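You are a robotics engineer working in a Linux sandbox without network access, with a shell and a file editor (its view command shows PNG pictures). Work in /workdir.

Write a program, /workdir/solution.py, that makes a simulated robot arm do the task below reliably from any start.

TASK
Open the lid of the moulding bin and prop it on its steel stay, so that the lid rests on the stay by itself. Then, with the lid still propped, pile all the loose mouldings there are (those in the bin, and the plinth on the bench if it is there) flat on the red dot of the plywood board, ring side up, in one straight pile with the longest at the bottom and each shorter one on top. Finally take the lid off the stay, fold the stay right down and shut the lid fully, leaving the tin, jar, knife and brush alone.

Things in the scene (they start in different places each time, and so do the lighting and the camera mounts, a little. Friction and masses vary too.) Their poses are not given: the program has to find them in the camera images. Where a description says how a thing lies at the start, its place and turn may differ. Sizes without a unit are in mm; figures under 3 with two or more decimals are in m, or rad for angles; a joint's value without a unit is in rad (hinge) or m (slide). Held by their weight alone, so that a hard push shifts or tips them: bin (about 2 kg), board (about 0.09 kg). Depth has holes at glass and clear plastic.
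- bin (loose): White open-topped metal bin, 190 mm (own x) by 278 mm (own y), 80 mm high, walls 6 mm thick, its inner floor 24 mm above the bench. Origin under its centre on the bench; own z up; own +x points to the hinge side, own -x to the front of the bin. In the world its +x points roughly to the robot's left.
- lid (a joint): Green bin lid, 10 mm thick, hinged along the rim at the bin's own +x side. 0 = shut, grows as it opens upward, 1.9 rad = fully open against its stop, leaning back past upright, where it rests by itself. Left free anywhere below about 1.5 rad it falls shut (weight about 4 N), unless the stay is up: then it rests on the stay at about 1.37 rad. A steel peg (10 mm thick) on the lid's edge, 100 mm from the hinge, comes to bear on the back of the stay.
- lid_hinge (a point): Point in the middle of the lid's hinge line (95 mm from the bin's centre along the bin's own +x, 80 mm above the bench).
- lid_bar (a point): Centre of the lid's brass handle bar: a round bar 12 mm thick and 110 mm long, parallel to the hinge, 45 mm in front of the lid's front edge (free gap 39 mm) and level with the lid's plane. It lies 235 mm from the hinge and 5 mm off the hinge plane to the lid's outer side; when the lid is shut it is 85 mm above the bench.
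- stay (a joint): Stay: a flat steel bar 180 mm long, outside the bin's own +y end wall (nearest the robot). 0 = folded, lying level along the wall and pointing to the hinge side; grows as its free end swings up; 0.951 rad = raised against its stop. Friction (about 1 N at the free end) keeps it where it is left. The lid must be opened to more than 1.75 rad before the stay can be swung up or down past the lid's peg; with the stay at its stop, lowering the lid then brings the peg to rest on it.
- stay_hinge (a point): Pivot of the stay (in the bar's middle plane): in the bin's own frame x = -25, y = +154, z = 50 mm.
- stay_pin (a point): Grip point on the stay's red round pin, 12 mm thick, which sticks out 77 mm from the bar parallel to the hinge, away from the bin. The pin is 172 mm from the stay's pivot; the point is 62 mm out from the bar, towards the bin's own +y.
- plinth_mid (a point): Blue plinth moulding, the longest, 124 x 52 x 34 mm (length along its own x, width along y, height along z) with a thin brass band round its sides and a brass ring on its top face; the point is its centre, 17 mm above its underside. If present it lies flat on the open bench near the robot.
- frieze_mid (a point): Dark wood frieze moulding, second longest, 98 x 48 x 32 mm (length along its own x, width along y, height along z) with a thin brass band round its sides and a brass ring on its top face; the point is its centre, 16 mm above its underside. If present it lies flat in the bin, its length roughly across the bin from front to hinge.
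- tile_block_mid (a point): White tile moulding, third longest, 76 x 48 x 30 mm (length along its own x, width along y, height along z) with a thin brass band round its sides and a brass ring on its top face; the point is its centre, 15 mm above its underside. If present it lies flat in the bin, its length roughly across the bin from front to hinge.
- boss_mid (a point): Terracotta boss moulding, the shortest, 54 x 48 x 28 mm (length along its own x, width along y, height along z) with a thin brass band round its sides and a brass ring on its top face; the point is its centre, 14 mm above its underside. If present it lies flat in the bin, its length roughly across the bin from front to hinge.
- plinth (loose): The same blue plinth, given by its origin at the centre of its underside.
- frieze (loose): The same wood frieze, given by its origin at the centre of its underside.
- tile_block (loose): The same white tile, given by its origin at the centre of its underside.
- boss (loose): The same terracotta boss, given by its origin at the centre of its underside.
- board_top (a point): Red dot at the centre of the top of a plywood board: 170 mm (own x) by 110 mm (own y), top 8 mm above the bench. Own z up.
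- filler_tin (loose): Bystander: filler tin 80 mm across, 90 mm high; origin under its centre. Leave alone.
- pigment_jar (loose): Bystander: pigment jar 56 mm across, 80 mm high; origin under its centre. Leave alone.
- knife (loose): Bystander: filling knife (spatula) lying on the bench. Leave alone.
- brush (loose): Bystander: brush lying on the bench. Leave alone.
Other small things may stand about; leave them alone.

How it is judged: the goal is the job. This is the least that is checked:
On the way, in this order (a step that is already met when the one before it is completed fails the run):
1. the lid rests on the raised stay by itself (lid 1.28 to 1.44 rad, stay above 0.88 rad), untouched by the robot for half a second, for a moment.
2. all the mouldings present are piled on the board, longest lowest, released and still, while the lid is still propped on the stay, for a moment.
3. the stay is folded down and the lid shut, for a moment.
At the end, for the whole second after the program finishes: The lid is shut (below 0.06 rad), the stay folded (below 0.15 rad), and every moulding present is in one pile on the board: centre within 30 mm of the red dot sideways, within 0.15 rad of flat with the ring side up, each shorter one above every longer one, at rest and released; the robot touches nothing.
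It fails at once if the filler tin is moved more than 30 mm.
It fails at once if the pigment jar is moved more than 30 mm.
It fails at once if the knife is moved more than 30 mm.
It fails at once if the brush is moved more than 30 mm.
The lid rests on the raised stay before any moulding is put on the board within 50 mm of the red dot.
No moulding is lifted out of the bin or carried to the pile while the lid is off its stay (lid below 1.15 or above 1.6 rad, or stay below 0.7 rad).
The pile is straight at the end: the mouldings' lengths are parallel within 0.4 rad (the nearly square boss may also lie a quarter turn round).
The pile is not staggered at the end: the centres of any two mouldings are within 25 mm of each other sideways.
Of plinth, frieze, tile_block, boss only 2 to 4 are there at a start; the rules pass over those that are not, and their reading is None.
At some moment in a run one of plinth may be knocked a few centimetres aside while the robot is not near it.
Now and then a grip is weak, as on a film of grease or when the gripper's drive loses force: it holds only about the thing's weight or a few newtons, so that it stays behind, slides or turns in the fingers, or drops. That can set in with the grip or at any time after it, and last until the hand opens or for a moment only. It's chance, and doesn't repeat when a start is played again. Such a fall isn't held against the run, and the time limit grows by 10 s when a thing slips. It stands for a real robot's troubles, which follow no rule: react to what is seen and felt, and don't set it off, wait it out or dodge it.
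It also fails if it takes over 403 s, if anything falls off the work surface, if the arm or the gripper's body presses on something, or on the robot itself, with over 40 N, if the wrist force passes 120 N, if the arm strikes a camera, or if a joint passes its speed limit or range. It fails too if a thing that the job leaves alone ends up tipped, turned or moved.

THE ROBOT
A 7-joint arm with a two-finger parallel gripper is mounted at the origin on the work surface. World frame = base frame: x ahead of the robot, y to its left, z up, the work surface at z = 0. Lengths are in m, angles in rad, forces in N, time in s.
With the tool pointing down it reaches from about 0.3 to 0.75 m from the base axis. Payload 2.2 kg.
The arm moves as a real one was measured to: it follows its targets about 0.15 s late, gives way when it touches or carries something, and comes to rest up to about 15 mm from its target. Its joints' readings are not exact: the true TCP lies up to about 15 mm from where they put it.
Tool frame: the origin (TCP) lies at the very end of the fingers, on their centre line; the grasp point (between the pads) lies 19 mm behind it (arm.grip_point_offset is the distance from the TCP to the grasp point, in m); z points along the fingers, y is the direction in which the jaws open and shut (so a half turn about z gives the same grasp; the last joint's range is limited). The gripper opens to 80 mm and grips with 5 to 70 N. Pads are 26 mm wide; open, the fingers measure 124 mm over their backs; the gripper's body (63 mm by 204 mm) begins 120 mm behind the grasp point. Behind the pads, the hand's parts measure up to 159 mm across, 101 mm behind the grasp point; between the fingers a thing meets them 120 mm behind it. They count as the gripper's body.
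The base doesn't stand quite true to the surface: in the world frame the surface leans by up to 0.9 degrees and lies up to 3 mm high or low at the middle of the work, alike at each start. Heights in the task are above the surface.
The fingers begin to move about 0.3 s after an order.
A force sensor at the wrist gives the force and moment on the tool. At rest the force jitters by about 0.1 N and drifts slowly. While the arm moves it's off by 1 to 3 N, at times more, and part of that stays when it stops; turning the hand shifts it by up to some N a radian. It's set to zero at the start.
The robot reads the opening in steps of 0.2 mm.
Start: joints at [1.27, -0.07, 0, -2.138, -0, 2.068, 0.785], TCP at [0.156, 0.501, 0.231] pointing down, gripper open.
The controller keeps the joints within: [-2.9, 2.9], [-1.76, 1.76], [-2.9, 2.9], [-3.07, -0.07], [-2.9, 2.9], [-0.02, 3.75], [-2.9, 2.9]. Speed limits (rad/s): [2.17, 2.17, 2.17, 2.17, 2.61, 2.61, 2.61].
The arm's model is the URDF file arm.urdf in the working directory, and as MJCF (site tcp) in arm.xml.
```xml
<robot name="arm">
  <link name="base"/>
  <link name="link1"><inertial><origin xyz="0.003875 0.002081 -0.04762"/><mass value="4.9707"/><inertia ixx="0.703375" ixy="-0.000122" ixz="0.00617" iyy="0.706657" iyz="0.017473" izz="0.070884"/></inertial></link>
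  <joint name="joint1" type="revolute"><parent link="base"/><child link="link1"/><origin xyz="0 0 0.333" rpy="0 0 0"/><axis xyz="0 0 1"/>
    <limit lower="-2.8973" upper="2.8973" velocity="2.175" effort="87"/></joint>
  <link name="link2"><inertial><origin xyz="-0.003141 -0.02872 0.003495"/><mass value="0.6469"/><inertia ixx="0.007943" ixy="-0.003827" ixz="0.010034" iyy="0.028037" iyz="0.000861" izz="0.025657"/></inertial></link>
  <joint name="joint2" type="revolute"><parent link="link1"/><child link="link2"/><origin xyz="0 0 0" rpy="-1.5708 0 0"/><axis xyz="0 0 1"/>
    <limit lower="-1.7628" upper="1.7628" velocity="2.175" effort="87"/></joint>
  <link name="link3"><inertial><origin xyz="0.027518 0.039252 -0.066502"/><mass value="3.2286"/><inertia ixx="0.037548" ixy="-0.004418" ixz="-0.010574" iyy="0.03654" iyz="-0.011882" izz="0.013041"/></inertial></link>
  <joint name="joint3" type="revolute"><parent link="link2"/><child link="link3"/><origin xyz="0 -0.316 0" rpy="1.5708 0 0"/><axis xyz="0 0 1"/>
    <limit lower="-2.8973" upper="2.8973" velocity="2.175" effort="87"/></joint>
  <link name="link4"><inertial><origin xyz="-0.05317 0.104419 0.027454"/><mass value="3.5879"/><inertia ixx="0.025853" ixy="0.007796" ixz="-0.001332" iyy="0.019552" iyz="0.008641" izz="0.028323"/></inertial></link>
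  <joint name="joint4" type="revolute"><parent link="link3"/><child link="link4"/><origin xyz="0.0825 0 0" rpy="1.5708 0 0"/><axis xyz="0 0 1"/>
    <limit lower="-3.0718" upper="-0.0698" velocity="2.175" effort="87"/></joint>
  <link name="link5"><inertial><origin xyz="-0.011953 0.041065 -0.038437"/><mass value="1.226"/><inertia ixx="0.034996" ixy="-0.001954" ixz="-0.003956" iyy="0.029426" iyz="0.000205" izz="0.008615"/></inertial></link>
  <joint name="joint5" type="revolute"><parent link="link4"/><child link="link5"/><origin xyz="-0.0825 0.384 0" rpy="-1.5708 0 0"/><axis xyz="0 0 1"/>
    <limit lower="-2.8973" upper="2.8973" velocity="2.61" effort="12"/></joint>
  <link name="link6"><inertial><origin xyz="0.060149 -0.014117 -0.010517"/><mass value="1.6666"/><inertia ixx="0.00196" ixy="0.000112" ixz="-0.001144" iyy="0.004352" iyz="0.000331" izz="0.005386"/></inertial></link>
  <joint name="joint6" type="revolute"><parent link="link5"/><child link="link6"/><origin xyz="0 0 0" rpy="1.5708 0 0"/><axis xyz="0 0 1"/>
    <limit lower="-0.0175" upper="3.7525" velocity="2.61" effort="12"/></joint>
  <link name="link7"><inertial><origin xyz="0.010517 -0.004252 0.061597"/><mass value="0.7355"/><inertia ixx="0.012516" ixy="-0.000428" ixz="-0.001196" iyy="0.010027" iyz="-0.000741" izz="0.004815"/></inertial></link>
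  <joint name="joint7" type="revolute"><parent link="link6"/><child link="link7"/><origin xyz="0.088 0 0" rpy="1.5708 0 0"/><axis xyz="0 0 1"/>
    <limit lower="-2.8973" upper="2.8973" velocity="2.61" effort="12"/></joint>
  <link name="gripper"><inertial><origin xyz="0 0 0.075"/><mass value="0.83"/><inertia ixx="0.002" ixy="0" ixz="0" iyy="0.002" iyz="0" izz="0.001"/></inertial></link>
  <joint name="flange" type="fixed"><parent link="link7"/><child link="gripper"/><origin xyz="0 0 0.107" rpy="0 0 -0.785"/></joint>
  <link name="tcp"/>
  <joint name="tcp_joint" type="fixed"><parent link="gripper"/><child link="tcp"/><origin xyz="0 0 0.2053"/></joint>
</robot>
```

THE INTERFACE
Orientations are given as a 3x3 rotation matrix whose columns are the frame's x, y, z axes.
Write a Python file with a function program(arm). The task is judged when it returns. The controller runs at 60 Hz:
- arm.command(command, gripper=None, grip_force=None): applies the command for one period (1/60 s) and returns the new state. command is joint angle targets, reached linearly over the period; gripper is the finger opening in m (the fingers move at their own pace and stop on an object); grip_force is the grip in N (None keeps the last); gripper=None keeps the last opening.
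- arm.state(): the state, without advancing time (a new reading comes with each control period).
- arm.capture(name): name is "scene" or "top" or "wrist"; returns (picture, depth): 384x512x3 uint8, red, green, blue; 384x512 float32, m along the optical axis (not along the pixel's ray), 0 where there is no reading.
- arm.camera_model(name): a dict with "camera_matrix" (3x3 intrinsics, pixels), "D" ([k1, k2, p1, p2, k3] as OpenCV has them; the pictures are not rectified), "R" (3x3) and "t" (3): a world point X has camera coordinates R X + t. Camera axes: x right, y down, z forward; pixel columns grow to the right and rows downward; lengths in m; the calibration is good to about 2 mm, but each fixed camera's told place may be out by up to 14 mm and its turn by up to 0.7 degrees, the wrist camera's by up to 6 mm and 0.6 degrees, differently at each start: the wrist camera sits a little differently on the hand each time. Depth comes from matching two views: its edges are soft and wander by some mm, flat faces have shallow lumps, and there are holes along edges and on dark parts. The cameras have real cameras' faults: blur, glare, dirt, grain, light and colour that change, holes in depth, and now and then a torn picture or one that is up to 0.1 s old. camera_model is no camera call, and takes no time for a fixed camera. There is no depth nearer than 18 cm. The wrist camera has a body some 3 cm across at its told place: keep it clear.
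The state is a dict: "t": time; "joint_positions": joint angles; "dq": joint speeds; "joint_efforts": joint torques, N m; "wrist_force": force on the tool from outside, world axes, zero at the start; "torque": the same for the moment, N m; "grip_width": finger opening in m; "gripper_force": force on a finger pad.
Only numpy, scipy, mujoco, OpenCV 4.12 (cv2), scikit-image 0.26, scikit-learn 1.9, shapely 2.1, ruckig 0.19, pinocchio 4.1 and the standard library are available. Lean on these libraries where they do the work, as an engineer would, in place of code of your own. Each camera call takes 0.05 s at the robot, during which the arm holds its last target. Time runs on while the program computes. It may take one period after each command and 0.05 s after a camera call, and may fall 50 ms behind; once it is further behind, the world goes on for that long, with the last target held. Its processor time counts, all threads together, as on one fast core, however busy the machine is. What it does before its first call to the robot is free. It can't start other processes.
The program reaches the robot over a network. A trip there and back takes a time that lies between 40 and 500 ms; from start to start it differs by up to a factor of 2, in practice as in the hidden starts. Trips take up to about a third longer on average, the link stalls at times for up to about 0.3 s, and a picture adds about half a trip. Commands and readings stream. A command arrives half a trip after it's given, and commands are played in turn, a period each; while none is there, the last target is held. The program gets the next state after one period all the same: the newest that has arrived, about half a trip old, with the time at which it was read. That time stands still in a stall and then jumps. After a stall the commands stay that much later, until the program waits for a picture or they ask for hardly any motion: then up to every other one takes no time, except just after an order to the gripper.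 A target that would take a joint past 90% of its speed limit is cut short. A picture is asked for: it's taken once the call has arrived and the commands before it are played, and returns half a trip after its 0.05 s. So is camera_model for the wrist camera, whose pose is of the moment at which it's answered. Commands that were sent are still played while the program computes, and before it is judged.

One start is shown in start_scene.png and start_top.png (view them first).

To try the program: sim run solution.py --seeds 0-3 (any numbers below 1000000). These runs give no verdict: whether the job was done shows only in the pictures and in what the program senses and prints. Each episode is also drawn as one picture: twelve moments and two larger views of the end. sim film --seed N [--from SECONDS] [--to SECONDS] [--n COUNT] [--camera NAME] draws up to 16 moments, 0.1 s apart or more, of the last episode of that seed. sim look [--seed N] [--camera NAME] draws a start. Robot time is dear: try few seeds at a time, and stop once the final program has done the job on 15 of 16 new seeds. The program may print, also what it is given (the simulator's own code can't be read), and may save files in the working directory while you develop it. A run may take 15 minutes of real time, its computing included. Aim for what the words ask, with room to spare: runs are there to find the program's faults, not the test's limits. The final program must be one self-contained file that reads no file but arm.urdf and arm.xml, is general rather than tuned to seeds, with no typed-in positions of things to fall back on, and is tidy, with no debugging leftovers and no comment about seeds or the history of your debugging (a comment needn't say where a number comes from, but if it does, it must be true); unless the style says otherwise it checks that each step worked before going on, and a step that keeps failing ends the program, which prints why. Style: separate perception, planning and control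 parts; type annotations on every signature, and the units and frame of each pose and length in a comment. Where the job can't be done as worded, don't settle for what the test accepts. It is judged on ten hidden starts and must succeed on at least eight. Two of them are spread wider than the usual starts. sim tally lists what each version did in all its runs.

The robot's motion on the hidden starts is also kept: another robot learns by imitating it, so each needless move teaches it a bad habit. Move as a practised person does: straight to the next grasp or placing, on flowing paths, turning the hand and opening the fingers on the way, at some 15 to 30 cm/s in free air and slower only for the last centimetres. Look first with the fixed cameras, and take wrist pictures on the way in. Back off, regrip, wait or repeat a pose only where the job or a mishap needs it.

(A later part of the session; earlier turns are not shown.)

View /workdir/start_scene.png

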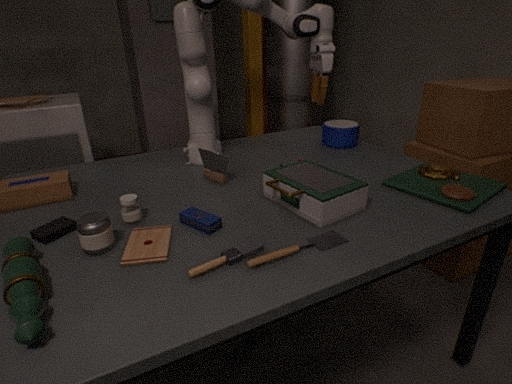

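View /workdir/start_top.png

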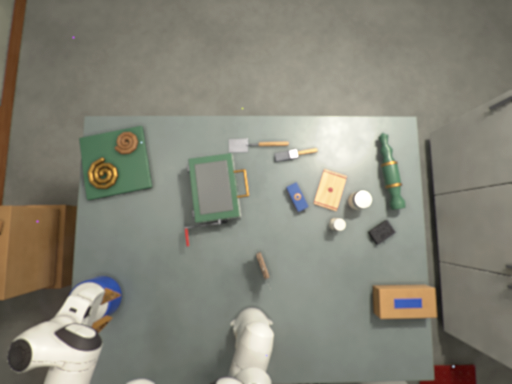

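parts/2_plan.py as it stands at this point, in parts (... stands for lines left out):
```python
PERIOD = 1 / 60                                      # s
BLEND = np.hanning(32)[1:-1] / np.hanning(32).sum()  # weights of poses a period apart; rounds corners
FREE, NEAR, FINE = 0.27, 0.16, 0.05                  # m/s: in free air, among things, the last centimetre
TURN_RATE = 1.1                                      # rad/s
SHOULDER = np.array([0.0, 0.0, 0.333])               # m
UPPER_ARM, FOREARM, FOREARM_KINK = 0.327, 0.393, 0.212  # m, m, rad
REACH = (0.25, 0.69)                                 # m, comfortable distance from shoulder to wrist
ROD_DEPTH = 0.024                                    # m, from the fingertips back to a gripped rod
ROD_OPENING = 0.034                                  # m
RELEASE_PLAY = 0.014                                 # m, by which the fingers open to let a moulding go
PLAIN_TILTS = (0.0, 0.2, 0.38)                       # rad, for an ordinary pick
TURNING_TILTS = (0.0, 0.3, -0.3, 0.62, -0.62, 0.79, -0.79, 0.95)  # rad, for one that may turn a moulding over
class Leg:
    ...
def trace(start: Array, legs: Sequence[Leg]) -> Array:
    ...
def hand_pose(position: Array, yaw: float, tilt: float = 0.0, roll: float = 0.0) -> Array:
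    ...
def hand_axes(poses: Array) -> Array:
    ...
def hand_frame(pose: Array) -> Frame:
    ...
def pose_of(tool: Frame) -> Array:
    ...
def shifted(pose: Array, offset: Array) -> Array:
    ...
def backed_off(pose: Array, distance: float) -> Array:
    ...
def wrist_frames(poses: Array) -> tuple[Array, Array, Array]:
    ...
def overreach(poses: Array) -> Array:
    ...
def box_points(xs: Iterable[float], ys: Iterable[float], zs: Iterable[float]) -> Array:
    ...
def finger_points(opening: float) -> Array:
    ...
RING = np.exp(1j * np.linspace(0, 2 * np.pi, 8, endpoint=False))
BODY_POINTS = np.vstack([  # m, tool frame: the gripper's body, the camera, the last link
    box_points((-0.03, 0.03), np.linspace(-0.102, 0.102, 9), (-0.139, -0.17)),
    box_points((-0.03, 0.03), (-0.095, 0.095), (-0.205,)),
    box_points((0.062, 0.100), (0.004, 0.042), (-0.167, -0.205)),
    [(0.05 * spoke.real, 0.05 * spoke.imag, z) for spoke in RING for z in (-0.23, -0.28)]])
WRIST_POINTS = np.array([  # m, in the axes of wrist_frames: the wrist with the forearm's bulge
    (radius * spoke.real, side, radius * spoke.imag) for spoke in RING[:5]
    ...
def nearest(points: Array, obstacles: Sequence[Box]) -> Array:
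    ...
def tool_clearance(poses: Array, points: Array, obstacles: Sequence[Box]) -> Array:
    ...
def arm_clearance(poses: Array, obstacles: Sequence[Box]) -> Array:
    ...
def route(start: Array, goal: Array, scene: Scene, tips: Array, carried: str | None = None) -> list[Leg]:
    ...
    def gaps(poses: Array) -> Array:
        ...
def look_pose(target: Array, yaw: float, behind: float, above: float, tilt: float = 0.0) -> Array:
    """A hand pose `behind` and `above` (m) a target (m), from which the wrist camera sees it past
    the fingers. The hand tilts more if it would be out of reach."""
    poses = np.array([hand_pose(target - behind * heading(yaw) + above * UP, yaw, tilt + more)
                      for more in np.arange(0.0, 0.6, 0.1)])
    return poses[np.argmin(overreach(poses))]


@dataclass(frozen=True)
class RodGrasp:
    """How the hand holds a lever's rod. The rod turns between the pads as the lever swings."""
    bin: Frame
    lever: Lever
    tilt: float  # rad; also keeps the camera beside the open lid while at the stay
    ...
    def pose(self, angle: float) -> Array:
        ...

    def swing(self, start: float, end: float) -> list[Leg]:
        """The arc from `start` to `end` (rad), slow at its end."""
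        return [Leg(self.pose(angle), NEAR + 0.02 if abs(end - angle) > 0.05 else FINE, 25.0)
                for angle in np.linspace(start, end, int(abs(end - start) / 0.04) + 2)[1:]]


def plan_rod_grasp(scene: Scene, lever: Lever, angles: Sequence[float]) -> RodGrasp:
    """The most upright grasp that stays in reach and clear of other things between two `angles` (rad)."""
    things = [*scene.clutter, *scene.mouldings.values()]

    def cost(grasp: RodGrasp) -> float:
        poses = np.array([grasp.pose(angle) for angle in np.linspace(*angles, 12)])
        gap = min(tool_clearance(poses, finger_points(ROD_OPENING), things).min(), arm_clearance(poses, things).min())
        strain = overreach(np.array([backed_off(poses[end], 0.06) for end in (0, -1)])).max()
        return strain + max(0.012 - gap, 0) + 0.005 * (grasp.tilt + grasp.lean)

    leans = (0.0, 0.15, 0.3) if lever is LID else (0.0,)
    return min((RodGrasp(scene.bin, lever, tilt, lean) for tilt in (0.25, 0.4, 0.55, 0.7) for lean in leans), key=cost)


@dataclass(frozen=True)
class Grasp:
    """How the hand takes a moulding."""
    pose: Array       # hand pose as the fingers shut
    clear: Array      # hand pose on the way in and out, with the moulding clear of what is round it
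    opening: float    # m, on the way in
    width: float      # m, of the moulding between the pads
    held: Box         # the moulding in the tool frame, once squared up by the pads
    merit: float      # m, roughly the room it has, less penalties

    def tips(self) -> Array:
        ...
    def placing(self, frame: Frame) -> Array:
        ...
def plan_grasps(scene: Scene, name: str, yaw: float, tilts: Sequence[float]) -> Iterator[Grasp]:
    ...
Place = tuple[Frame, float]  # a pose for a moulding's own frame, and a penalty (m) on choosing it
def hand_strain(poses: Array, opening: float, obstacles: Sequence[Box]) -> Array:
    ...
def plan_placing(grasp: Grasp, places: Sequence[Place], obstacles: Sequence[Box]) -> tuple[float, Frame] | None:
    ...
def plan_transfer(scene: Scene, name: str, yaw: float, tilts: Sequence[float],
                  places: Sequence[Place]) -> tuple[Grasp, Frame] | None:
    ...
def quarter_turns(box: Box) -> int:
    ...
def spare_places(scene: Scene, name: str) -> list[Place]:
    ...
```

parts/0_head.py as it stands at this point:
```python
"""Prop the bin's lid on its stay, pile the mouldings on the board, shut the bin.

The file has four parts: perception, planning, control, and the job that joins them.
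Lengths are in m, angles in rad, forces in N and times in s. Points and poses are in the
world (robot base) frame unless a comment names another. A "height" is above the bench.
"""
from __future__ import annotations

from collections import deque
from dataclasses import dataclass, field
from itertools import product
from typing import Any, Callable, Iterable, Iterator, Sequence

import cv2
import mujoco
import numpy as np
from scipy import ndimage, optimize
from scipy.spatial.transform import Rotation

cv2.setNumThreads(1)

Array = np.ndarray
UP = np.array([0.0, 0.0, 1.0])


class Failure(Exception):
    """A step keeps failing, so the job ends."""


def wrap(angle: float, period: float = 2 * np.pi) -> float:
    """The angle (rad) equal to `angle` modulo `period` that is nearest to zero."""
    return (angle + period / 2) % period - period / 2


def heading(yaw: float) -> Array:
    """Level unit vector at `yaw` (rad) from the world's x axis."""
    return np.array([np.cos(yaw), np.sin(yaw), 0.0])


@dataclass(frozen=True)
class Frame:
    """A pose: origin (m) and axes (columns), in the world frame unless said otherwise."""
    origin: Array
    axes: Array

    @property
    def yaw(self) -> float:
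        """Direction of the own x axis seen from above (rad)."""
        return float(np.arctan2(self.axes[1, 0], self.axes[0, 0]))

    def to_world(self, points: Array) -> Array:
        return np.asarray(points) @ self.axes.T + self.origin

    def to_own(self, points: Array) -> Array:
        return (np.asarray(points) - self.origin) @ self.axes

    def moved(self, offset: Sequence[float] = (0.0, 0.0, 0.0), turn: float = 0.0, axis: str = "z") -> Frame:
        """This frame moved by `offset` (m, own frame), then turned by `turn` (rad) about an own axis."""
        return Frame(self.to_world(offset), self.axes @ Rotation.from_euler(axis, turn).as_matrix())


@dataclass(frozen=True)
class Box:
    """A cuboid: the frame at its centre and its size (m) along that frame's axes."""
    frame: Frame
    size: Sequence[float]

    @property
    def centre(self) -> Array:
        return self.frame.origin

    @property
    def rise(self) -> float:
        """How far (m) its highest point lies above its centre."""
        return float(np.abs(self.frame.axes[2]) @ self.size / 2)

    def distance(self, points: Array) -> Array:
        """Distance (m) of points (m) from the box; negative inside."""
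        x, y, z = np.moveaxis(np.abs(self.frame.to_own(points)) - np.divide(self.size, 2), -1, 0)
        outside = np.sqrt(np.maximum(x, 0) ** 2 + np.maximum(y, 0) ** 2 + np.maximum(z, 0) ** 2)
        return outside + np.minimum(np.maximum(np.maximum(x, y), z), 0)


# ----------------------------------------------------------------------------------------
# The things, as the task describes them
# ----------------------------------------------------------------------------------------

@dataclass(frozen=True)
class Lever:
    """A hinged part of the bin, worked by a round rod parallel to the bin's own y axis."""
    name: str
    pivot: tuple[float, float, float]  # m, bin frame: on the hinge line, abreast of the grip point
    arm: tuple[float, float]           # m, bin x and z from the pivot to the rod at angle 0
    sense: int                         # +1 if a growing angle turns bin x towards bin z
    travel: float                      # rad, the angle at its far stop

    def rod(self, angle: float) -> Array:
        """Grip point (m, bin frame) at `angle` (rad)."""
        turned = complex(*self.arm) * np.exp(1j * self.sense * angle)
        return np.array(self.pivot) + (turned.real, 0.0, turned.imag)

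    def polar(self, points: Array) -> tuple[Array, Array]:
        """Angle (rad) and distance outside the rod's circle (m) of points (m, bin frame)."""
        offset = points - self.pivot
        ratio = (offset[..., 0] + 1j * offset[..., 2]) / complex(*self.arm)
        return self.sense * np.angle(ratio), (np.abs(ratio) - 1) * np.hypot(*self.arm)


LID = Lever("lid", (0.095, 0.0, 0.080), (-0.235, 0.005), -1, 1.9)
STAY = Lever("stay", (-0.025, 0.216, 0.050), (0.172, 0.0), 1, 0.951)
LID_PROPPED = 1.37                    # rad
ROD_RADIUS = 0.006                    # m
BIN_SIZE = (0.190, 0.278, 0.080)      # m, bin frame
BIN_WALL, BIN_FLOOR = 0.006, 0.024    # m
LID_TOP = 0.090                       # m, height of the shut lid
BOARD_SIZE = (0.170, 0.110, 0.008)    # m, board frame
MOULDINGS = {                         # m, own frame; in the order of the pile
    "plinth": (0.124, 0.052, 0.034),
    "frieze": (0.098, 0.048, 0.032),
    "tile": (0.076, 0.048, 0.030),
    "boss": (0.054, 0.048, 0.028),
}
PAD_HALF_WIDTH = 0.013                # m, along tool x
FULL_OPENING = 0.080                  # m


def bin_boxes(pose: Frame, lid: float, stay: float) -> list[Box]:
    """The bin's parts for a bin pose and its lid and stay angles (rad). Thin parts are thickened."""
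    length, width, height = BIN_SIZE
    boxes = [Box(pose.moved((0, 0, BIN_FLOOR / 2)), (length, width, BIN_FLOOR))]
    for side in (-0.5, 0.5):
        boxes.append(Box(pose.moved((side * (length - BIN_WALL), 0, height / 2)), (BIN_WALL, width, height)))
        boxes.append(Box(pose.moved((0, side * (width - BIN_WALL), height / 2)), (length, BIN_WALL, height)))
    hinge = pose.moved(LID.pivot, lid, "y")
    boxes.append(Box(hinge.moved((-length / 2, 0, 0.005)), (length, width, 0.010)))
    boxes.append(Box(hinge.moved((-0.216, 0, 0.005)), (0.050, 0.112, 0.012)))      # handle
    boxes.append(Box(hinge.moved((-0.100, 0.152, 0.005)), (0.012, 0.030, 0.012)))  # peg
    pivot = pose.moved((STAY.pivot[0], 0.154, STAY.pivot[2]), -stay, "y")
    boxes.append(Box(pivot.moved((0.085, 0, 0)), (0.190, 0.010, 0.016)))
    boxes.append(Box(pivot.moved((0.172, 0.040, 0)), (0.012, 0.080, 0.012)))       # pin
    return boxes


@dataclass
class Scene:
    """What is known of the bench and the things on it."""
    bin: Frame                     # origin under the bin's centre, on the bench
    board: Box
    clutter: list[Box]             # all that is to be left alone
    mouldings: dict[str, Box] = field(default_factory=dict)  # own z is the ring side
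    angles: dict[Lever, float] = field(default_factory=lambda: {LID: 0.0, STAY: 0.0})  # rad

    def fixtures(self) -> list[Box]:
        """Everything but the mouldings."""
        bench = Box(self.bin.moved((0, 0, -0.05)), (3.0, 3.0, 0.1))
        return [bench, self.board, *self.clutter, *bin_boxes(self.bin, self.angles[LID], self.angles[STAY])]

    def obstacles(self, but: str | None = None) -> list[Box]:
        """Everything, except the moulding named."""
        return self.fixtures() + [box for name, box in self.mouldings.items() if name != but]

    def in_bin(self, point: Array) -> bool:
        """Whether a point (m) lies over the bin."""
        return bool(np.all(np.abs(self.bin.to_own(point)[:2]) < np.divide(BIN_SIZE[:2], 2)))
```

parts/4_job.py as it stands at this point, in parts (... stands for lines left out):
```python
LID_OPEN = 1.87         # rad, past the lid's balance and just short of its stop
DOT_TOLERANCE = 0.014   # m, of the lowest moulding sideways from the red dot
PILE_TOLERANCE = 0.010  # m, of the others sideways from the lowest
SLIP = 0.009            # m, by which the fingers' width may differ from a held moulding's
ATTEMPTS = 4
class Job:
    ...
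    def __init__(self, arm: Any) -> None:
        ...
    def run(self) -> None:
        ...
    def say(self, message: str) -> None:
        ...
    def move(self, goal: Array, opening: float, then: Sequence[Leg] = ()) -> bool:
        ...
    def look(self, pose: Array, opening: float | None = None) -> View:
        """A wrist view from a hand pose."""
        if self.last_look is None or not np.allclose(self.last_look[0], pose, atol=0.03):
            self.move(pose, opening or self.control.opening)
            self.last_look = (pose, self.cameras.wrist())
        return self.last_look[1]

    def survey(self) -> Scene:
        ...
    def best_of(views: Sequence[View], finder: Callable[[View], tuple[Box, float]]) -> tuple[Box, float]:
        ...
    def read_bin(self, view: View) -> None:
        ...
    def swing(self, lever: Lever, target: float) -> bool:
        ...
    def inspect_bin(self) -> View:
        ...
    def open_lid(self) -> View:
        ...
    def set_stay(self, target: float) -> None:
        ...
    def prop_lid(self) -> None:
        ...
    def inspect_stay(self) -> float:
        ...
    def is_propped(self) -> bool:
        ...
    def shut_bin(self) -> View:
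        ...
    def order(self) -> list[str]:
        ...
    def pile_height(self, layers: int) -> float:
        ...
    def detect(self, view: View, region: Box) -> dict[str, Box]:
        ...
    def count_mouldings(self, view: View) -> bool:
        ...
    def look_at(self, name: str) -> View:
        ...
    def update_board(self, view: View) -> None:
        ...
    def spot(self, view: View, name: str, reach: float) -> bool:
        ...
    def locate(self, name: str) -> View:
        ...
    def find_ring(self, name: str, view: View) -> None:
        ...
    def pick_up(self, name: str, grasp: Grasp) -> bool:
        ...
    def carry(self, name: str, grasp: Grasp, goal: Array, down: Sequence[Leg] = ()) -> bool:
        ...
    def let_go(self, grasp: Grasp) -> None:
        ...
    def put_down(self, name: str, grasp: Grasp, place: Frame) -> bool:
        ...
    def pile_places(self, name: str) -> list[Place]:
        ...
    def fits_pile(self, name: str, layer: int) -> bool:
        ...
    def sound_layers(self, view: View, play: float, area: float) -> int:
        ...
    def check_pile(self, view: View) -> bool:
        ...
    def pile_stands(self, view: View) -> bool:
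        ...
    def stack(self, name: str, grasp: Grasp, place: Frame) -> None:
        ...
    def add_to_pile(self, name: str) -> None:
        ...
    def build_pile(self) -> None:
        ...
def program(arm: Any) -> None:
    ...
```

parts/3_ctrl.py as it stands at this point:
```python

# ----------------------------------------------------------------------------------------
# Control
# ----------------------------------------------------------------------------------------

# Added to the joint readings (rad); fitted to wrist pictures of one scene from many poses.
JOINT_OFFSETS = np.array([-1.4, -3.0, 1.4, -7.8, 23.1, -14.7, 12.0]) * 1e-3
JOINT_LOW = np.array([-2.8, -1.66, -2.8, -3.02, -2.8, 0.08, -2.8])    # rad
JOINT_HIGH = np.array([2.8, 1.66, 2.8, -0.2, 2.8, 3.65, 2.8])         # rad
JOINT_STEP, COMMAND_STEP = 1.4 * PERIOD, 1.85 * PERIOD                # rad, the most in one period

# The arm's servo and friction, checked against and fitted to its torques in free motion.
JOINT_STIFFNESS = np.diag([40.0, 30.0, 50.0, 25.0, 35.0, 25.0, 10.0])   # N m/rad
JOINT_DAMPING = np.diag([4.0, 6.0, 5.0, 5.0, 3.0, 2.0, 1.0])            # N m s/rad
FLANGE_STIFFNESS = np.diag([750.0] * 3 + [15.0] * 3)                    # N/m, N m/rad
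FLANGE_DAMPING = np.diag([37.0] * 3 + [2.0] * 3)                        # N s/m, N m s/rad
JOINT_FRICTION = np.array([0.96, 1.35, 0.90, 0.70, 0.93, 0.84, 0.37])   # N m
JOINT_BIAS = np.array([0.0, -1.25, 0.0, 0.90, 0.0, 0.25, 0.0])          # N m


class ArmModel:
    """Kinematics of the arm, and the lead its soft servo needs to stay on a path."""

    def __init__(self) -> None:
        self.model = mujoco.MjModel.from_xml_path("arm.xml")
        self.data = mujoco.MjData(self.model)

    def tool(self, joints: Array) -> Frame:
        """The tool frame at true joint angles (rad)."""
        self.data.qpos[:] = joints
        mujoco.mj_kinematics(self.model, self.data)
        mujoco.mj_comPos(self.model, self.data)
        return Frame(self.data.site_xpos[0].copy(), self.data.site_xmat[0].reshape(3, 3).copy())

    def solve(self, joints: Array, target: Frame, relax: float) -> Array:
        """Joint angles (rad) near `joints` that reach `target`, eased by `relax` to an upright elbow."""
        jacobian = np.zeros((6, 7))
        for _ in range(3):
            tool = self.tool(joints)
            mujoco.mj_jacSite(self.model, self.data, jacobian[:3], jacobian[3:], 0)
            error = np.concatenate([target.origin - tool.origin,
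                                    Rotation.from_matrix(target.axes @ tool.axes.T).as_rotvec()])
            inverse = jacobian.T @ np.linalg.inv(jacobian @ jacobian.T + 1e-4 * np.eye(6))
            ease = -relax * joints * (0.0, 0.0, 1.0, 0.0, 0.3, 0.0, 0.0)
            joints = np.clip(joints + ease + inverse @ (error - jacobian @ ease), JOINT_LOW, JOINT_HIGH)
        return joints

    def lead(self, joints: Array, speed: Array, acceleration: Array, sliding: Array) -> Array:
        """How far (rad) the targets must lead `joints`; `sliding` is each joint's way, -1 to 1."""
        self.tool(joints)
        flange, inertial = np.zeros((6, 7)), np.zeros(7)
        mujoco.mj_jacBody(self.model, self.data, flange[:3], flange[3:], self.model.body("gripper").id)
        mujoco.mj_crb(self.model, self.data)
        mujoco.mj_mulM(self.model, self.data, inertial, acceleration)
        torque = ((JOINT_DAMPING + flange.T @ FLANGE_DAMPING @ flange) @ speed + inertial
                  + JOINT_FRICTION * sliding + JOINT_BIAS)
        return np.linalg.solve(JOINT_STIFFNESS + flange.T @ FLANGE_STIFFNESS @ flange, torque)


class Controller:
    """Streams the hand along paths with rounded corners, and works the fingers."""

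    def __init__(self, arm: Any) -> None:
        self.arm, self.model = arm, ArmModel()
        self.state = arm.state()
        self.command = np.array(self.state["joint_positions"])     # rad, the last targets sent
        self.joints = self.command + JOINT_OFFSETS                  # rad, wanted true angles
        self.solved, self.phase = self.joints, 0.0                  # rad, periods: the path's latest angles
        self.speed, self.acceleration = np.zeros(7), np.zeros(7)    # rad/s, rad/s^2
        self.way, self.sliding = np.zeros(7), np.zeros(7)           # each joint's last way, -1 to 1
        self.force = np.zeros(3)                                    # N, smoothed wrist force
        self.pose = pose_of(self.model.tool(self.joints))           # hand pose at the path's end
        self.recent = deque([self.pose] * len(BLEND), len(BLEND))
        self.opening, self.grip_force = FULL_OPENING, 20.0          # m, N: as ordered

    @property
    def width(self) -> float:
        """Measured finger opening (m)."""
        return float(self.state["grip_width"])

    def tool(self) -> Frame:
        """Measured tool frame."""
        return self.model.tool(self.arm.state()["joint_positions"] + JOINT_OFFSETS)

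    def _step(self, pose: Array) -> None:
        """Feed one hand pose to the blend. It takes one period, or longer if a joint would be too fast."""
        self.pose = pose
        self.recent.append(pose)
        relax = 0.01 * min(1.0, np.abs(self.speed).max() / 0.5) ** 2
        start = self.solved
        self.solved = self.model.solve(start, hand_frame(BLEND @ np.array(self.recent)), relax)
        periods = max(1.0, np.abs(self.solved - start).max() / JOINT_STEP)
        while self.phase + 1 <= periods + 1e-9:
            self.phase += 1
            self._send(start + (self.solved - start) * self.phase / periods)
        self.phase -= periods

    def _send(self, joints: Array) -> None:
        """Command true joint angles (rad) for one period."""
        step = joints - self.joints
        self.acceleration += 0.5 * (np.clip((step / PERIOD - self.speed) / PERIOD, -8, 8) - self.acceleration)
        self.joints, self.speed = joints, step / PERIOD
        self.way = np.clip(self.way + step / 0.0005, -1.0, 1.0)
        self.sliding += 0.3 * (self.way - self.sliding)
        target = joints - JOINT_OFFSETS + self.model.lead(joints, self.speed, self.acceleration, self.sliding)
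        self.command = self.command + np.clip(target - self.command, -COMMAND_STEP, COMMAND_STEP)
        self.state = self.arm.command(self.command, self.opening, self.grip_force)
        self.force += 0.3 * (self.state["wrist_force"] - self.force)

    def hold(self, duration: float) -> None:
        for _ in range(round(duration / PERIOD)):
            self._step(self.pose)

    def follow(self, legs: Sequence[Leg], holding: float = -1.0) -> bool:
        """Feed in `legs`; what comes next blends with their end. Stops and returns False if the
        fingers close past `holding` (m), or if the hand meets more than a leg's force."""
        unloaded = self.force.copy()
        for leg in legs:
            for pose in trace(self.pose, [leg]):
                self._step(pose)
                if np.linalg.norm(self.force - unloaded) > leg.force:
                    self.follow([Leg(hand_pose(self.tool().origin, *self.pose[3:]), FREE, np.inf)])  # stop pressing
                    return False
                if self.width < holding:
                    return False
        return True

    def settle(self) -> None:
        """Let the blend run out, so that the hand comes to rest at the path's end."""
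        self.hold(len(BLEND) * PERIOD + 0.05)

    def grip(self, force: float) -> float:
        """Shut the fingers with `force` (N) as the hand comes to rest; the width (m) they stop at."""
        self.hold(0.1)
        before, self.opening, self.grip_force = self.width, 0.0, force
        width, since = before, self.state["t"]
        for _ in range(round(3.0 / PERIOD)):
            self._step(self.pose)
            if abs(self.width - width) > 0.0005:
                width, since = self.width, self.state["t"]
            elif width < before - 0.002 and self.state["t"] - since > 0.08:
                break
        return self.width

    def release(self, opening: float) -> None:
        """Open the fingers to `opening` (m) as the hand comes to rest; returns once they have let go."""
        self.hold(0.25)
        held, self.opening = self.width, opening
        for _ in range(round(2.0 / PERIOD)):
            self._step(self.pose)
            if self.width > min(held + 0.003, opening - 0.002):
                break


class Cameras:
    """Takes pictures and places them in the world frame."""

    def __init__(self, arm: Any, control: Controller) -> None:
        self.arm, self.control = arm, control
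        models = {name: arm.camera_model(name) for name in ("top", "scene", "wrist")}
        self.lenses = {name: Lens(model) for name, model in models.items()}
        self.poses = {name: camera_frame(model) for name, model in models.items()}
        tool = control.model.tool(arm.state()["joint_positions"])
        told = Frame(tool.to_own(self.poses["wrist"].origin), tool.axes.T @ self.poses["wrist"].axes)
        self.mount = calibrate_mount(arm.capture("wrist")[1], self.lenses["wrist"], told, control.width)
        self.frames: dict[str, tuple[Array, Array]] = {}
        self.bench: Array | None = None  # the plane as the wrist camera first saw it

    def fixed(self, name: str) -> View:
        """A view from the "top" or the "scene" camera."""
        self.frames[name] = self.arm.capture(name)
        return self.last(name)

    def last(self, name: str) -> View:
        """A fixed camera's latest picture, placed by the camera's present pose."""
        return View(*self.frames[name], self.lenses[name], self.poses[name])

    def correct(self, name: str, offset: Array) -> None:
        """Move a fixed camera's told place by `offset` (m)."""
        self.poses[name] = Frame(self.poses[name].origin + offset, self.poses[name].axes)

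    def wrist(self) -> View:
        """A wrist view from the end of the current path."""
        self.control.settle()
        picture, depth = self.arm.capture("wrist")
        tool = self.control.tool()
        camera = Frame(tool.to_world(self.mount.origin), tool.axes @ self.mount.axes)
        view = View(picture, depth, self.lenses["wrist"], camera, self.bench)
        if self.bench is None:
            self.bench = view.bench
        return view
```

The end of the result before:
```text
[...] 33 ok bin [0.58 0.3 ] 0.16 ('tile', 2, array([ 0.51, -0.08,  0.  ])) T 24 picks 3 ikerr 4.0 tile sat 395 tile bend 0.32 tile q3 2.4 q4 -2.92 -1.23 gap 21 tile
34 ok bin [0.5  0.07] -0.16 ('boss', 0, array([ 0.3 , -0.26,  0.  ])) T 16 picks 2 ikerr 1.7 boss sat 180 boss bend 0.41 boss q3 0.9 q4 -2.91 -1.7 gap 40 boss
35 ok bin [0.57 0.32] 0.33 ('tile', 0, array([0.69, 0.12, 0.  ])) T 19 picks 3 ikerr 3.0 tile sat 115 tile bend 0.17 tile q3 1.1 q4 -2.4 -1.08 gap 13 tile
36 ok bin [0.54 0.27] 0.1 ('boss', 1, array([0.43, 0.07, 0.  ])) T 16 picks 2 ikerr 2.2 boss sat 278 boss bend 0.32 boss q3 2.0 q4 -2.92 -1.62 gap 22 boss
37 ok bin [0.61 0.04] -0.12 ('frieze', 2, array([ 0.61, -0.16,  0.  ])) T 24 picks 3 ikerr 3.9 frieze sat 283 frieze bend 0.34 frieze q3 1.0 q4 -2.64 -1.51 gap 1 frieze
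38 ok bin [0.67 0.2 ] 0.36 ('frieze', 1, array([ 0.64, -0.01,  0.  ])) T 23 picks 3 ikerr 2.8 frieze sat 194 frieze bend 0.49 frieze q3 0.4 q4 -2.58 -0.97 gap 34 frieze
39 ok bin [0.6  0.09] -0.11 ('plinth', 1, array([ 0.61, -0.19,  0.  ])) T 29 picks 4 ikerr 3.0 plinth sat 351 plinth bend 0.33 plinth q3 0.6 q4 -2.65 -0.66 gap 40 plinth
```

```bash
cd /workdir; python3 - <<'E'
s=open('parts/2_plan.py').read()
a=s.index('def plan_rod_grasp');b=s.index('@dataclass(frozen=True)\nclass Grasp')
s=s[:a]+'''def plan_rod_grasp(scene: Scene, lever: Lever, angles: Sequence[float]) -> RodGrasp:
    """The plainest grasp that stays in reach and clear of other things between two `angles` (rad)."""
    things = [*scene.clutter, *scene.mouldings.values()]
    lid = lid_boxes(scene.bin, scene.angles[LID]) if lever is STAY else []

    def cost(grasp: RodGrasp) -> float:
        poses = np.array([grasp.pose(angle) for angle in np.linspace(*angles, 8)])
        poses = np.vstack([poses, backed_off(poses[0], 0.06), backed_off(poses[-1], 0.06)])
        gap = min(tool_clearance(poses, finger_points(ROD_OPENING), things).min(),
                  arm_clearance(poses, things + lid).min() - 0.004)
        return overreach(poses).max() + 2 * max(0.01 - gap, 0) + 0.01 * (abs(grasp.tilt - 0.25) + abs(grasp.lean))

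    if lever is LID:
        options = product((0.1, 0.25, 0.4, 0.55, 0.7), (0.0, 0.15, 0.3))
    else:
        options = product((0.0, 0.12, 0.25, 0.4), (-0.25, -0.12, 0.0, 0.12))
    return min((RodGrasp(scene.bin, lever, tilt, lean) for tilt, lean in options), key=cost)


'''+s[b:]
s=s.replace("    tilt: float  # rad; also keeps the camera beside the open lid while at the stay","    tilt: float  # rad, of the fingers away from the bin's near end")
s=s.replace('''@dataclass(frozen=True)
class RodGrasp''','''def with_room(pose: Array, scene: Scene) -> Array:
    """A hand pose for a picture, moved up and away from the lid if it is short of room."""
    poses = np.array([shifted(pose, step * (0.025 * UP - 0.02 * scene.bin.axes[:, 0])) for step in range(6)])
    gaps = np.minimum(arm_clearance(poses, scene.obstacles()),
                      tool_clearance(poses, finger_points(FULL_OPENING), scene.obstacles()))
    return poses[np.argmax(np.minimum(gaps, 0.012))]


@dataclass(frozen=True)
class RodGrasp''')
open('parts/2_plan.py','w').write(s)
s=open('parts/0_head.py').read()
a=s.index('    hinge = pose.moved');b=s.index('    pivot = pose.moved')
s=s[:a]+s[b:]
s=s.replace("# pin\n    return boxes","# pin\n    return boxes + lid_boxes(pose, lid)")
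s=s.replace('def bin_boxes(','''def lid_boxes(pose: Frame, lid: float) -> list[Box]:
    """The lid's plate, handle and peg, for a bin pose and the lid's angle (rad)."""
    hinge = pose.moved(LID.pivot, lid, "y")
    return [Box(hinge.moved((-BIN_SIZE[0] / 2, 0, 0.005)), (*BIN_SIZE[:2], 0.010)),
            Box(hinge.moved((-0.216, 0, 0.005)), (0.050, 0.120, 0.012)),
            Box(hinge.moved((-0.100, 0.152, 0.005)), (0.012, 0.030, 0.012))]


def bin_boxes(''')
open('parts/0_head.py','w').write(s)
s=open('parts/4_job.py').read()
s=s.replace("self.move(pose, opening or","self.move(with_room(pose, self.scene), opening or")
open('parts/4_job.py','w').write(s)
s=open('parts/3_ctrl.py').read()
s=s.replace('''            inverse = jacobian.T @ np.linalg.inv(jacobian @ jacobian.T + 1e-4 * np.eye(6))
            ease = -relax * joints * (0.0, 0.0, 1.0, 0.0, 0.3, 0.0, 0.0)''','''            weighted = (jacobian * JOINT_SHARE).T
            inverse = weighted @ np.linalg.inv(jacobian @ weighted + 1e-4 * np.eye(6))
            ease = -relax * joints * (0.0, 0.0, 1.0, 0.0, 0.1, 0.0, 0.0)''')
s=s.replace("JOINT_STEP, COMMAND","JOINT_SHARE = np.array([1.0, 1.0, 0.15, 1.0, 1.0, 1.0, 1.0])         # of a motion; the elbow swings little\nJOINT_STEP, COMMAND")
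open('parts/3_ctrl.py','w').write(s)
E
cat > dev/kall.sh <<'E'
(python3 dev/kin.py wide 0 20 > /tmp/a1 2>&1 & python3 dev/kin.py wide 20 40 > /tmp/a2 2>&1 & python3 dev/kin.py tumble 0 20 > /tmp/a3 2>&1 & python3 dev/kin.py tumble 20 40 > /tmp/a4 2>&1; wait); cat /tmp/a[1-4]
E
OMP_NUM_THREADS=1 OPENBLAS_NUM_THREADS=1 bash dev/kall.sh
```

```text
0 ok bin [0.68 0.28] -0.07 [ 0.61 -0.04  0.  ] T 56 picks 4 ikerr 4.3 after lid sat 8 plinth bend 0.4 lid q3 0.1 q4 -3.02 -1.04 gap 9 boss
1 ok bin [0.5  0.14] 0.22 [ 0.61 -0.37  0.  ] T 62 picks 4 ikerr 0.0 stay sat 0 stay bend 0.34 after stay q3 0.1 q4 -2.95 -1.26 gap 3 frieze
2 ok bin [0.59 0.32] -0.07 [ 0.52 -0.36  0.  ] T 65 picks 4 ikerr 3.0 after lid sat 21 after lid bend 0.39 after lid q3 0.1 q4 -2.71 -1.08 gap 13 boss
3 ok bin [0.52 0.22] -0.33 [ 0.59 -0.32  0.  ] T 62 picks 4 ikerr 3.1 lid sat 8 frieze bend 0.42 plinth q3 0.1 q4 -2.88 -1.29 gap 8 tile
4 ok bin [0.71 0.24] 0.33 [ 0.69 -0.18  0.  ] T 60 picks 4 ikerr 4.0 after lid sat 27 after lid bend 0.39 after stay q3 0.1 q4 -2.66 -1.13 gap 4 frieze
5 ok bin [0.66 0.05] 0.35 [ 0.71 -0.27  0.  ] T 57 picks 4 ikerr 0.0 lid sat 4 plinth bend 0.44 after stay q3 0.1 q4 -2.72 -1.2 gap 4 tile
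6 ok bin [0.65 0.18] 0.22 [ 0.69 -0.25  0.  ] T 59 picks 4 ikerr 0.0 start sat 0 plinth bend 0.47 lid q3 0.0 q4 -2.5 -1.28 gap 2 frieze
7 ok bin [0.69 0.07] -0.36 [ 0.67 -0.21  0.  ] T 56 picks 4 ikerr 3.5 after lid sat 15 after lid bend 0.47 plinth q3 0.1 q4 -2.77 -1.3 gap 7 tile
8 ok bin [0.53 0.27] 0.06 [ 0.67 -0.23  0.  ] T 61 picks 4 ikerr 0.4 frieze sat 6 after lid bend 0.49 plinth q3 0.1 q4 -2.71 -1.41 gap 7 boss
9 ok bin [0.69 0.15] -0.36 [ 0.7  -0.35  0.  ] T 61 picks 4 ikerr 4.1 plinth sat 20 plinth bend 0.42 frieze q3 0.1 q4 -2.62 -1.0 gap 4 tile
10 ok bin [0.7  0.31] 0.31 [ 0.5  -0.05  0.  ] T 61 picks 4 ikerr 4.4 frieze sat 104 plinth bend 0.4 lid q3 0.1 q4 -2.39 -1.06 gap 10 frieze
11 ok bin [0.51 0.32] -0.34 [ 0.49 -0.33  0.  ] T 64 picks 4 ikerr 0.0 after lid sat 2 plinth bend 0.47 tile q3 0.1 q4 -2.68 -1.1 gap 13 frieze
12 ok bin [0.51 0.19] 0.14 [ 0.53 -0.31  0.  ] T 60 picks 4 ikerr 0.0 stay sat 0 after lid bend 0.4 after stay q3 0.1 q4 -2.91 -1.79 gap 6 tile
13 ok bin [0.69 0.04] 0.36 [ 0.68 -0.33  0.  ] T 57 picks 4 ikerr 3.6 boss sat 24 plinth bend 0.43 boss q3 0.1 q4 -2.62 -1.19 gap 1 frieze
14 ok bin [0.68 0.2 ] -0.07 [ 0.66 -0.36  0.  ] T 62 picks 4 ikerr 4.3 after lid sat 39 after lid bend 0.41 after stay q3 0.1 q4 -2.61 -1.08 gap 12 frieze
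15 ok bin [0.71 0.3 ] 0.22 [ 0.48 -0.26  0.  ] T 65 picks 4 ikerr 3.9 after lid sat 42 boss bend 0.44 plinth q3 0.1 q4 -2.84 -1.09 gap 11 frieze
16 ok bin [0.63 0.06] 0.36 [ 0.63 -0.35  0.  ] T 59 picks 4 ikerr 0.0 stay sat 0 plinth bend 0.41 after stay q3 0.1 q4 -2.8 -1.36 gap 7 frieze
17 ok bin [0.7  0.24] -0.19 [ 0.58 -0.16  0.  ] T 59 picks 4 ikerr 4.1 lid sat 50 lid bend 0.42 plinth q3 0.1 q4 -2.83 -1.08 gap 6 boss
18 ok bin [0.55 0.3 ] 0.04 [ 0.59 -0.34  0.  ] T 64 picks 4 ikerr 4.1 after lid sat 16 after lid bend 0.41 after stay q3 0.1 q4 -2.65 -1.2 gap 5 frieze
19 ok bin [0.7  0.08] 0.13 [ 0.6  -0.37  0.  ] T 62 picks 4 ikerr 1.8 lid sat 8 boss bend 0.4 boss q3 0.1 q4 -2.6 -1.23 gap 0 boss
20 ok bin [0.56 0.05] 0.34 [ 0.72 -0.28  0.  ] T 58 picks 4 ikerr 4.0 tile sat 31 plinth bend 0.42 lid q3 0.1 q4 -2.93 -1.05 gap 5 tile
21 ok bin [0.63 0.32] 0.31 [ 0.71 -0.14  0.  ] T 59 picks 4 ikerr 0.2 after lid sat 8 after lid bend 0.42 after stay q3 0.0 q4 -2.74 -1.14 gap 7 boss
22 ok bin [0.66 0.05] -0.35 [ 0.62 -0.36  0.  ] T 59 picks 4 ikerr 1.5 lid sat 26 frieze bend 0.42 after stay q3 0.1 q4 -2.61 -1.29 gap 13 tile
23 ok bin [0.61 0.2 ] -0.03 [ 0.65 -0.21  0.  ] T 59 picks 4 ikerr 3.9 after lid sat 20 after lid bend 0.51 plinth q3 0.1 q4 -2.66 -1.21 gap 8 tile
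24 ok bin [0.58 0.2 ] -0.0 [ 0.69 -0.35  0.  ] T 62 picks 4 ikerr 3.4 lid sat 21 after lid bend 0.5 after stay q3 0.1 q4 -2.66 -1.0 gap 6 frieze
25 ok bin [0.71 0.11] -0.36 [ 0.54 -0.23  0.  ] T 58 picks 4 ikerr 0.0 lid sat 3 plinth bend 0.41 plinth q3 0.1 q4 -2.96 -1.06 gap 8 tile
26 ok bin [0.67 0.04] 0.13 [ 0.7  -0.26  0.  ] T 56 picks 4 ikerr 0.0 start sat 0 plinth bend 0.47 plinth q3 0.1 q4 -2.55 -1.23 gap 5 frieze
27 ok bin [0.67 0.07] -0.36 [ 0.55 -0.25  0.  ] T 57 picks 4 ikerr 1.4 stay sat 18 after lid bend 0.4 lid q3 0.1 q4 -2.94 -1.13 gap 7 frieze
28 ok bin [0.71 0.05] -0.13 [ 0.5  -0.34  0.  ] T 59 picks 4 ikerr 2.6 stay sat 18 after lid bend 0.46 after stay q3 0.0 q4 -2.73 -1.28 gap 10 tile
29 ok bin [0.5  0.26] 0.34 [ 0.57 -0.24  0.  ] T 60 picks 4 ikerr 0.0 after lid sat 0 plinth bend 0.36 after stay q3 0.1 q4 -2.93 -1.76 gap 6 tile
30 ok bin [0.55 0.05] 0.29 [ 0.59 -0.27  0.  ] T 56 picks 4 ikerr 0.0 start sat 0 after lid bend 0.41 frieze q3 0.1 q4 -2.95 -1.72 gap 8 frieze
31 ok bin [0.71 0.23] 0.36 [ 0.48 -0.32  0.  ] T 64 picks 4 ikerr 2.8 lid sat 21 after lid bend 0.41 after stay q3 0.1 q4 -2.72 -1.07 gap 1 tile
32 ok bin [0.52 0.2 ] 0.19 [ 0.57 -0.33  0.  ] T 61 picks 4 ikerr 0.0 after lid sat 0 after lid bend 0.38 after stay q3 0.1 q4 -2.91 -1.73 gap 3 tile
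33 ok bin [0.58 0.3 ] 0.16 [ 0.66 -0.18  0.  ] T 60 picks 4 ikerr 4.4 after lid sat 23 after lid bend 0.5 after stay q3 0.1 q4 -2.7 -1.18 gap 11 tile
34 ok bin [0.5  0.07] -0.16 [ 0.63 -0.24  0.  ] T 56 picks 4 ikerr 0.0 after lid sat 0 boss bend 0.45 after stay q3 0.1 q4 -2.93 -1.64 gap 4 tile
35 ok bin [0.57 0.32] 0.33 [ 0.71 -0.25  0.  ] T 64 picks 4 ikerr 0.0 after lid sat 0 plinth bend 0.4 lid q3 0.1 q4 -2.78 -0.95 gap 6 boss
36 ok bin [0.54 0.27] 0.1 [ 0.6  -0.06  0.  ] T 57 picks 4 ikerr 1.0 boss sat 8 after lid bend 0.43 plinth q3 0.1 q4 -2.87 -1.43 gap 12 frieze
37 ok bin [0.61 0.04] -0.12 [ 0.53 -0.33  0.  ] T 58 picks 4 ikerr 2.0 lid sat 11 after lid bend 0.4 stay q3 0.1 q4 -2.75 -1.53 gap 6 tile
38 ok bin [0.67 0.2 ] 0.36 [ 0.68 -0.2   0.  ] T 58 picks 4 ikerr 0.0 after lid sat 0 after lid bend 0.53 plinth q3 0.0 q4 -2.68 -1.47 gap 4 frieze
39 ok bin [0.6  0.09] -0.11 [ 0.52 -0.3   0.  ] T 58 picks 4 ikerr 1.1 lid sat 9 after lid bend 0.44 stay q3 0.1 q4 -2.73 -1.52 gap 11 boss
0 ok bin [0.68 0.28] -0.07 ('frieze', 1, array([0.52, 0.13, 0.  ])) T 27 picks 3 ikerr 3.4 frieze sat 348 frieze bend 0.35 frieze q3 0.2 q4 -2.96 -1.33 gap 15 frieze
1 ok bin [0.5  0.14] 0.22 ('tile', 2, array([ 0.68, -0.2 ,  0.  ])) T 26 picks 4 ikerr 3.2 tile sat 185 tile bend 0.5 tile q3 0.1 q4 -2.71 -1.02 gap 40 start
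2 ok bin [0.59 0.32] -0.07 ('plinth', 1, array([ 0.68, -0.11,  0.  ])) T 30 picks 4 ikerr 4.2 plinth sat 301 plinth bend 0.37 plinth q3 0.0 q4 -2.54 -0.98 gap 40 plinth
3 ok bin [0.52 0.22] -0.33 ('boss', 0, array([0.44, 0.05, 0.  ])) T 20 picks 2 ikerr 3.2 boss sat 211 boss bend 0.41 boss q3 0.3 q4 -2.93 -1.72 gap 40 boss
4 ok bin [0.71 0.24] 0.33 ('boss', 1, array([0.74, 0.07, 0.  ])) T 15 picks 2 ikerr 3.0 boss sat 72 boss bend 0.36 boss q3 0.1 q4 -2.46 -1.03 gap -5 boss
5 ok bin [0.66 0.05] 0.35 ('boss', 0, array([ 0.64, -0.14,  0.  ])) T 19 picks 3 ikerr 4.1 boss sat 142 boss bend 0.45 boss q3 0.1 q4 -2.53 -1.2 gap 12 boss
6 ok bin [0.65 0.18] 0.22 ('boss', 2, array([ 0.66, -0.09,  0.  ])) T 22 picks 3 ikerr 2.1 boss sat 255 boss bend 0.35 boss q3 0.1 q4 -2.55 -1.29 gap 14 boss
7 ok bin [0.69 0.07] -0.36 ('boss', 0, array([ 0.53, -0.32,  0.  ])) T 17 picks 2 ikerr 3.9 boss sat 225 boss bend 0.31 boss q3 1.1 q4 -2.54 -1.38 gap 23 boss
8 ok bin [0.53 0.27] 0.06 ('plinth', 1, array([0.68, 0.08, 0.  ])) T 23 picks 3 ikerr 4.4 plinth sat 286 plinth bend 0.35 plinth q3 0.3 q4 -2.55 -0.94 gap 2 plinth
9 ok bin [0.69 0.15] -0.36 ('boss', 0, array([ 0.69, -0.09,  0.  ])) T 20 picks 3 ikerr 3.7 boss sat 108 boss bend 0.59 boss q3 0.8 q4 -2.46 -1.39 gap 9 boss
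10 ok bin [0.7  0.31] 0.31 ('frieze', 0, array([0.69, 0.09, 0.  ])) T 23 picks 3 ikerr 3.7 frieze sat 161 frieze bend 0.49 frieze q3 0.1 q4 -2.71 -1.62 gap 8 frieze
11 ok bin [0.51 0.32] -0.34 ('boss', 1, array([0.55, 0.1 , 0.  ])) T 19 picks 3 ikerr 2.9 boss sat 116 boss bend 0.44 boss q3 0.4 q4 -2.48 -0.86 gap 28 boss
12 ok bin [0.51 0.19] 0.14 ('boss', 1, array([ 0.61, -0.13,  0.  ])) T 17 picks 2 ikerr 3.9 boss sat 184 boss bend 0.39 boss q3 0.1 q4 -2.67 -1.5 gap 40 boss
13 ok bin [0.69 0.04] 0.36 ('boss', 1, array([ 0.72, -0.17,  0.  ])) T 22 picks 3 ikerr 4.5 boss sat 209 boss bend 0.39 boss q3 0.2 q4 -2.71 -1.24 gap 34 boss
14 ok bin [0.68 0.2 ] -0.07 ('tile', 0, array([0.59, 0.04, 0.  ])) T 19 picks 2 ikerr 3.1 tile sat 171 tile bend 0.35 tile q3 0.1 q4 -2.51 -1.29 gap -2 tile
15 ok bin [0.71 0.3 ] 0.22 ('boss', 1, array([0.61, 0.06, 0.  ])) T 21 picks 3 ikerr 3.9 boss sat 157 boss bend 0.37 boss q3 0.3 q4 -2.5 -0.9 gap 31 boss
16 ok bin [0.63 0.06] 0.36 ('boss', 0, array([ 0.71, -0.11,  0.  ])) T 14 picks 2 ikerr 2.4 boss sat 114 boss bend 0.5 boss q3 0.1 q4 -2.56 -1.46 gap 30 boss
17 ok bin [0.7  0.24] -0.19 ('tile', 2, array([0.69, 0.02, 0.  ])) T 27 picks 3 ikerr 1.8 tile sat 230 tile bend 0.35 tile q3 0.1 q4 -2.53 -1.49 gap 11 tile
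18 ok bin [0.55 0.3 ] 0.04 ('frieze', 1, array([0.67, 0.1 , 0.  ])) T 29 picks 4 ikerr 4.5 frieze sat 328 frieze bend 0.34 frieze q3 0.4 q4 -2.72 -0.93 gap -4 frieze
19 ok bin [0.7  0.08] 0.13 ('frieze', 0, array([ 0.71, -0.09,  0.  ])) T 19 picks 2 ikerr 2.4 frieze sat 172 frieze bend 0.43 frieze q3 1.0 q4 -2.48 -0.85 gap 4 frieze
20 ok bin [0.56 0.05] 0.34 ('boss', 1, array([ 0.65, -0.08,  0.  ])) T 19 picks 3 ikerr 3.9 boss sat 101 boss bend 0.57 boss q3 0.1 q4 -2.66 -1.14 gap 18 boss
21 ok bin [0.63 0.32] 0.31 ('tile', 2, array([0.74, 0.06, 0.  ])) T 22 picks 3 ikerr 3.6 tile sat 204 tile bend 0.46 tile q3 0.1 q4 -2.46 -0.86 gap -2 tile
22 ok bin [0.66 0.05] -0.35 ('plinth', 0, array([ 0.57, -0.15,  0.  ])) T 16 picks 2 ikerr 3.1 plinth sat 133 plinth bend 0.35 plinth q3 0.0 q4 -2.58 -1.11 gap 40 plinth
23 ok bin [0.61 0.2 ] -0.03 ('plinth', 2, array([ 0.5 , -0.03,  0.  ])) T 25 picks 3 ikerr 3.7 plinth sat 383 plinth bend 0.5 plinth q3 2.3 q4 -2.74 -1.56 gap 11 plinth
24 ok bin [0.58 0.2 ] -0.0 ('boss', 2, array([ 0.72, -0.15,  0.  ])) T 24 picks 3 ikerr 1.2 boss sat 174 boss bend 0.38 boss q3 0.6 q4 -2.55 -1.0 gap 40 boss
25 ok bin [0.71 0.11] -0.36 ('tile', 0, array([ 0.61, -0.09,  0.  ])) T 15 picks 2 ikerr 2.5 tile sat 107 tile bend 0.53 tile q3 0.1 q4 -2.46 -1.32 gap 33 tile
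26 ok bin [0.67 0.04] 0.13 ('frieze', 0, array([ 0.57, -0.2 ,  0.  ])) T 15 picks 2 ikerr 3.8 frieze sat 198 frieze bend 0.42 frieze q3 0.1 q4 -2.59 -1.05 gap 28 frieze
27 ok bin [0.67 0.07] -0.36 ('tile', 2, array([ 0.65, -0.09,  0.  ])) T 23 picks 3 ikerr 3.4 tile sat 317 tile bend 0.28 tile q3 0.3 q4 -2.93 -1.79 gap 15 tile
28 ok bin [0.71 0.05] -0.13 ('tile', 2, array([ 0.63, -0.21,  0.  ])) T 29 picks 4 ikerr 3.2 tile sat 258 tile bend 0.35 tile q3 0.6 q4 -2.52 -1.22 gap 17 tile
29 ok bin [0.5  0.26] 0.34 ('tile', 2, array([0.53, 0.09, 0.  ])) T 21 picks 3 ikerr 3.8 tile sat 208 tile bend 0.49 tile q3 0.1 q4 -2.62 -1.46 gap 17 tile
30 ok bin [0.55 0.05] 0.29 ('boss', 2, array([ 0.46, -0.15,  0.  ])) T 21 picks 3 ikerr 3.2 boss sat 229 boss bend 0.36 boss q3 0.1 q4 -2.76 -1.63 gap 30 boss
31 ok bin [0.71 0.23] 0.36 ('tile', 1, array([ 0.74, -0.03,  0.  ])) T 23 picks 3 ikerr 3.4 tile sat 307 tile bend 0.32 tile q3 0.1 q4 -2.44 -0.67 gap 13 tile
32 ok bin [0.52 0.2 ] 0.19 ('plinth', 0, array([ 0.55, -0.05,  0.  ])) T 16 picks 2 ikerr 1.4 plinth sat 32 plinth bend 0.58 plinth q3 0.1 q4 -2.65 -1.43 gap 40 plinth
33 ok bin [0.58 0.3 ] 0.16 ('tile', 2, array([ 0.51, -0.08,  0.  ])) T 24 picks 3 ikerr 4.3 tile sat 367 tile bend 0.45 tile q3 2.0 q4 -2.8 -1.23 gap 22 tile
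34 ok bin [0.5  0.07] -0.16 ('boss', 0, array([ 0.3 , -0.26,  0.  ])) T 16 picks 2 ikerr 2.1 boss sat 152 boss bend 0.41 boss q3 0.1 q4 -2.92 -1.7 gap 40 boss
35 ok bin [0.57 0.32] 0.33 ('tile', 0, array([0.69, 0.12, 0.  ])) T 19 picks 3 ikerr 3.0 tile sat 96 tile bend 0.5 tile q3 0.5 q4 -2.4 -1.08 gap -1 tile
36 ok bin [0.54 0.27] 0.1 ('boss', 1, array([0.43, 0.07, 0.  ])) T 15 picks 2 ikerr 3.3 boss sat 136 boss bend 0.36 boss q3 0.3 q4 -2.92 -1.67 gap 21 boss
37 ok bin [0.61 0.04] -0.12 ('frieze', 2, array([ 0.61, -0.16,  0.  ])) T 24 picks 3 ikerr 3.5 frieze sat 234 frieze bend 0.35 frieze q3 0.6 q4 -2.64 -1.51 gap 1 frieze
38 ok bin [0.67 0.2 ] 0.36 ('frieze', 1, array([ 0.64, -0.01,  0.  ])) T 23 picks 3 ikerr 3.6 frieze sat 197 frieze bend 0.49 frieze q3 0.0 q4 -2.58 -0.97 gap 34 frieze
39 ok bin [0.6  0.09] -0.11 ('plinth', 1, array([ 0.61, -0.19,  0.  ])) T 29 picks 4 ikerr 3.7 plinth sat 347 plinth bend 0.35 plinth q3 0.5 q4 -2.64 -0.66 gap 40 plinth
```

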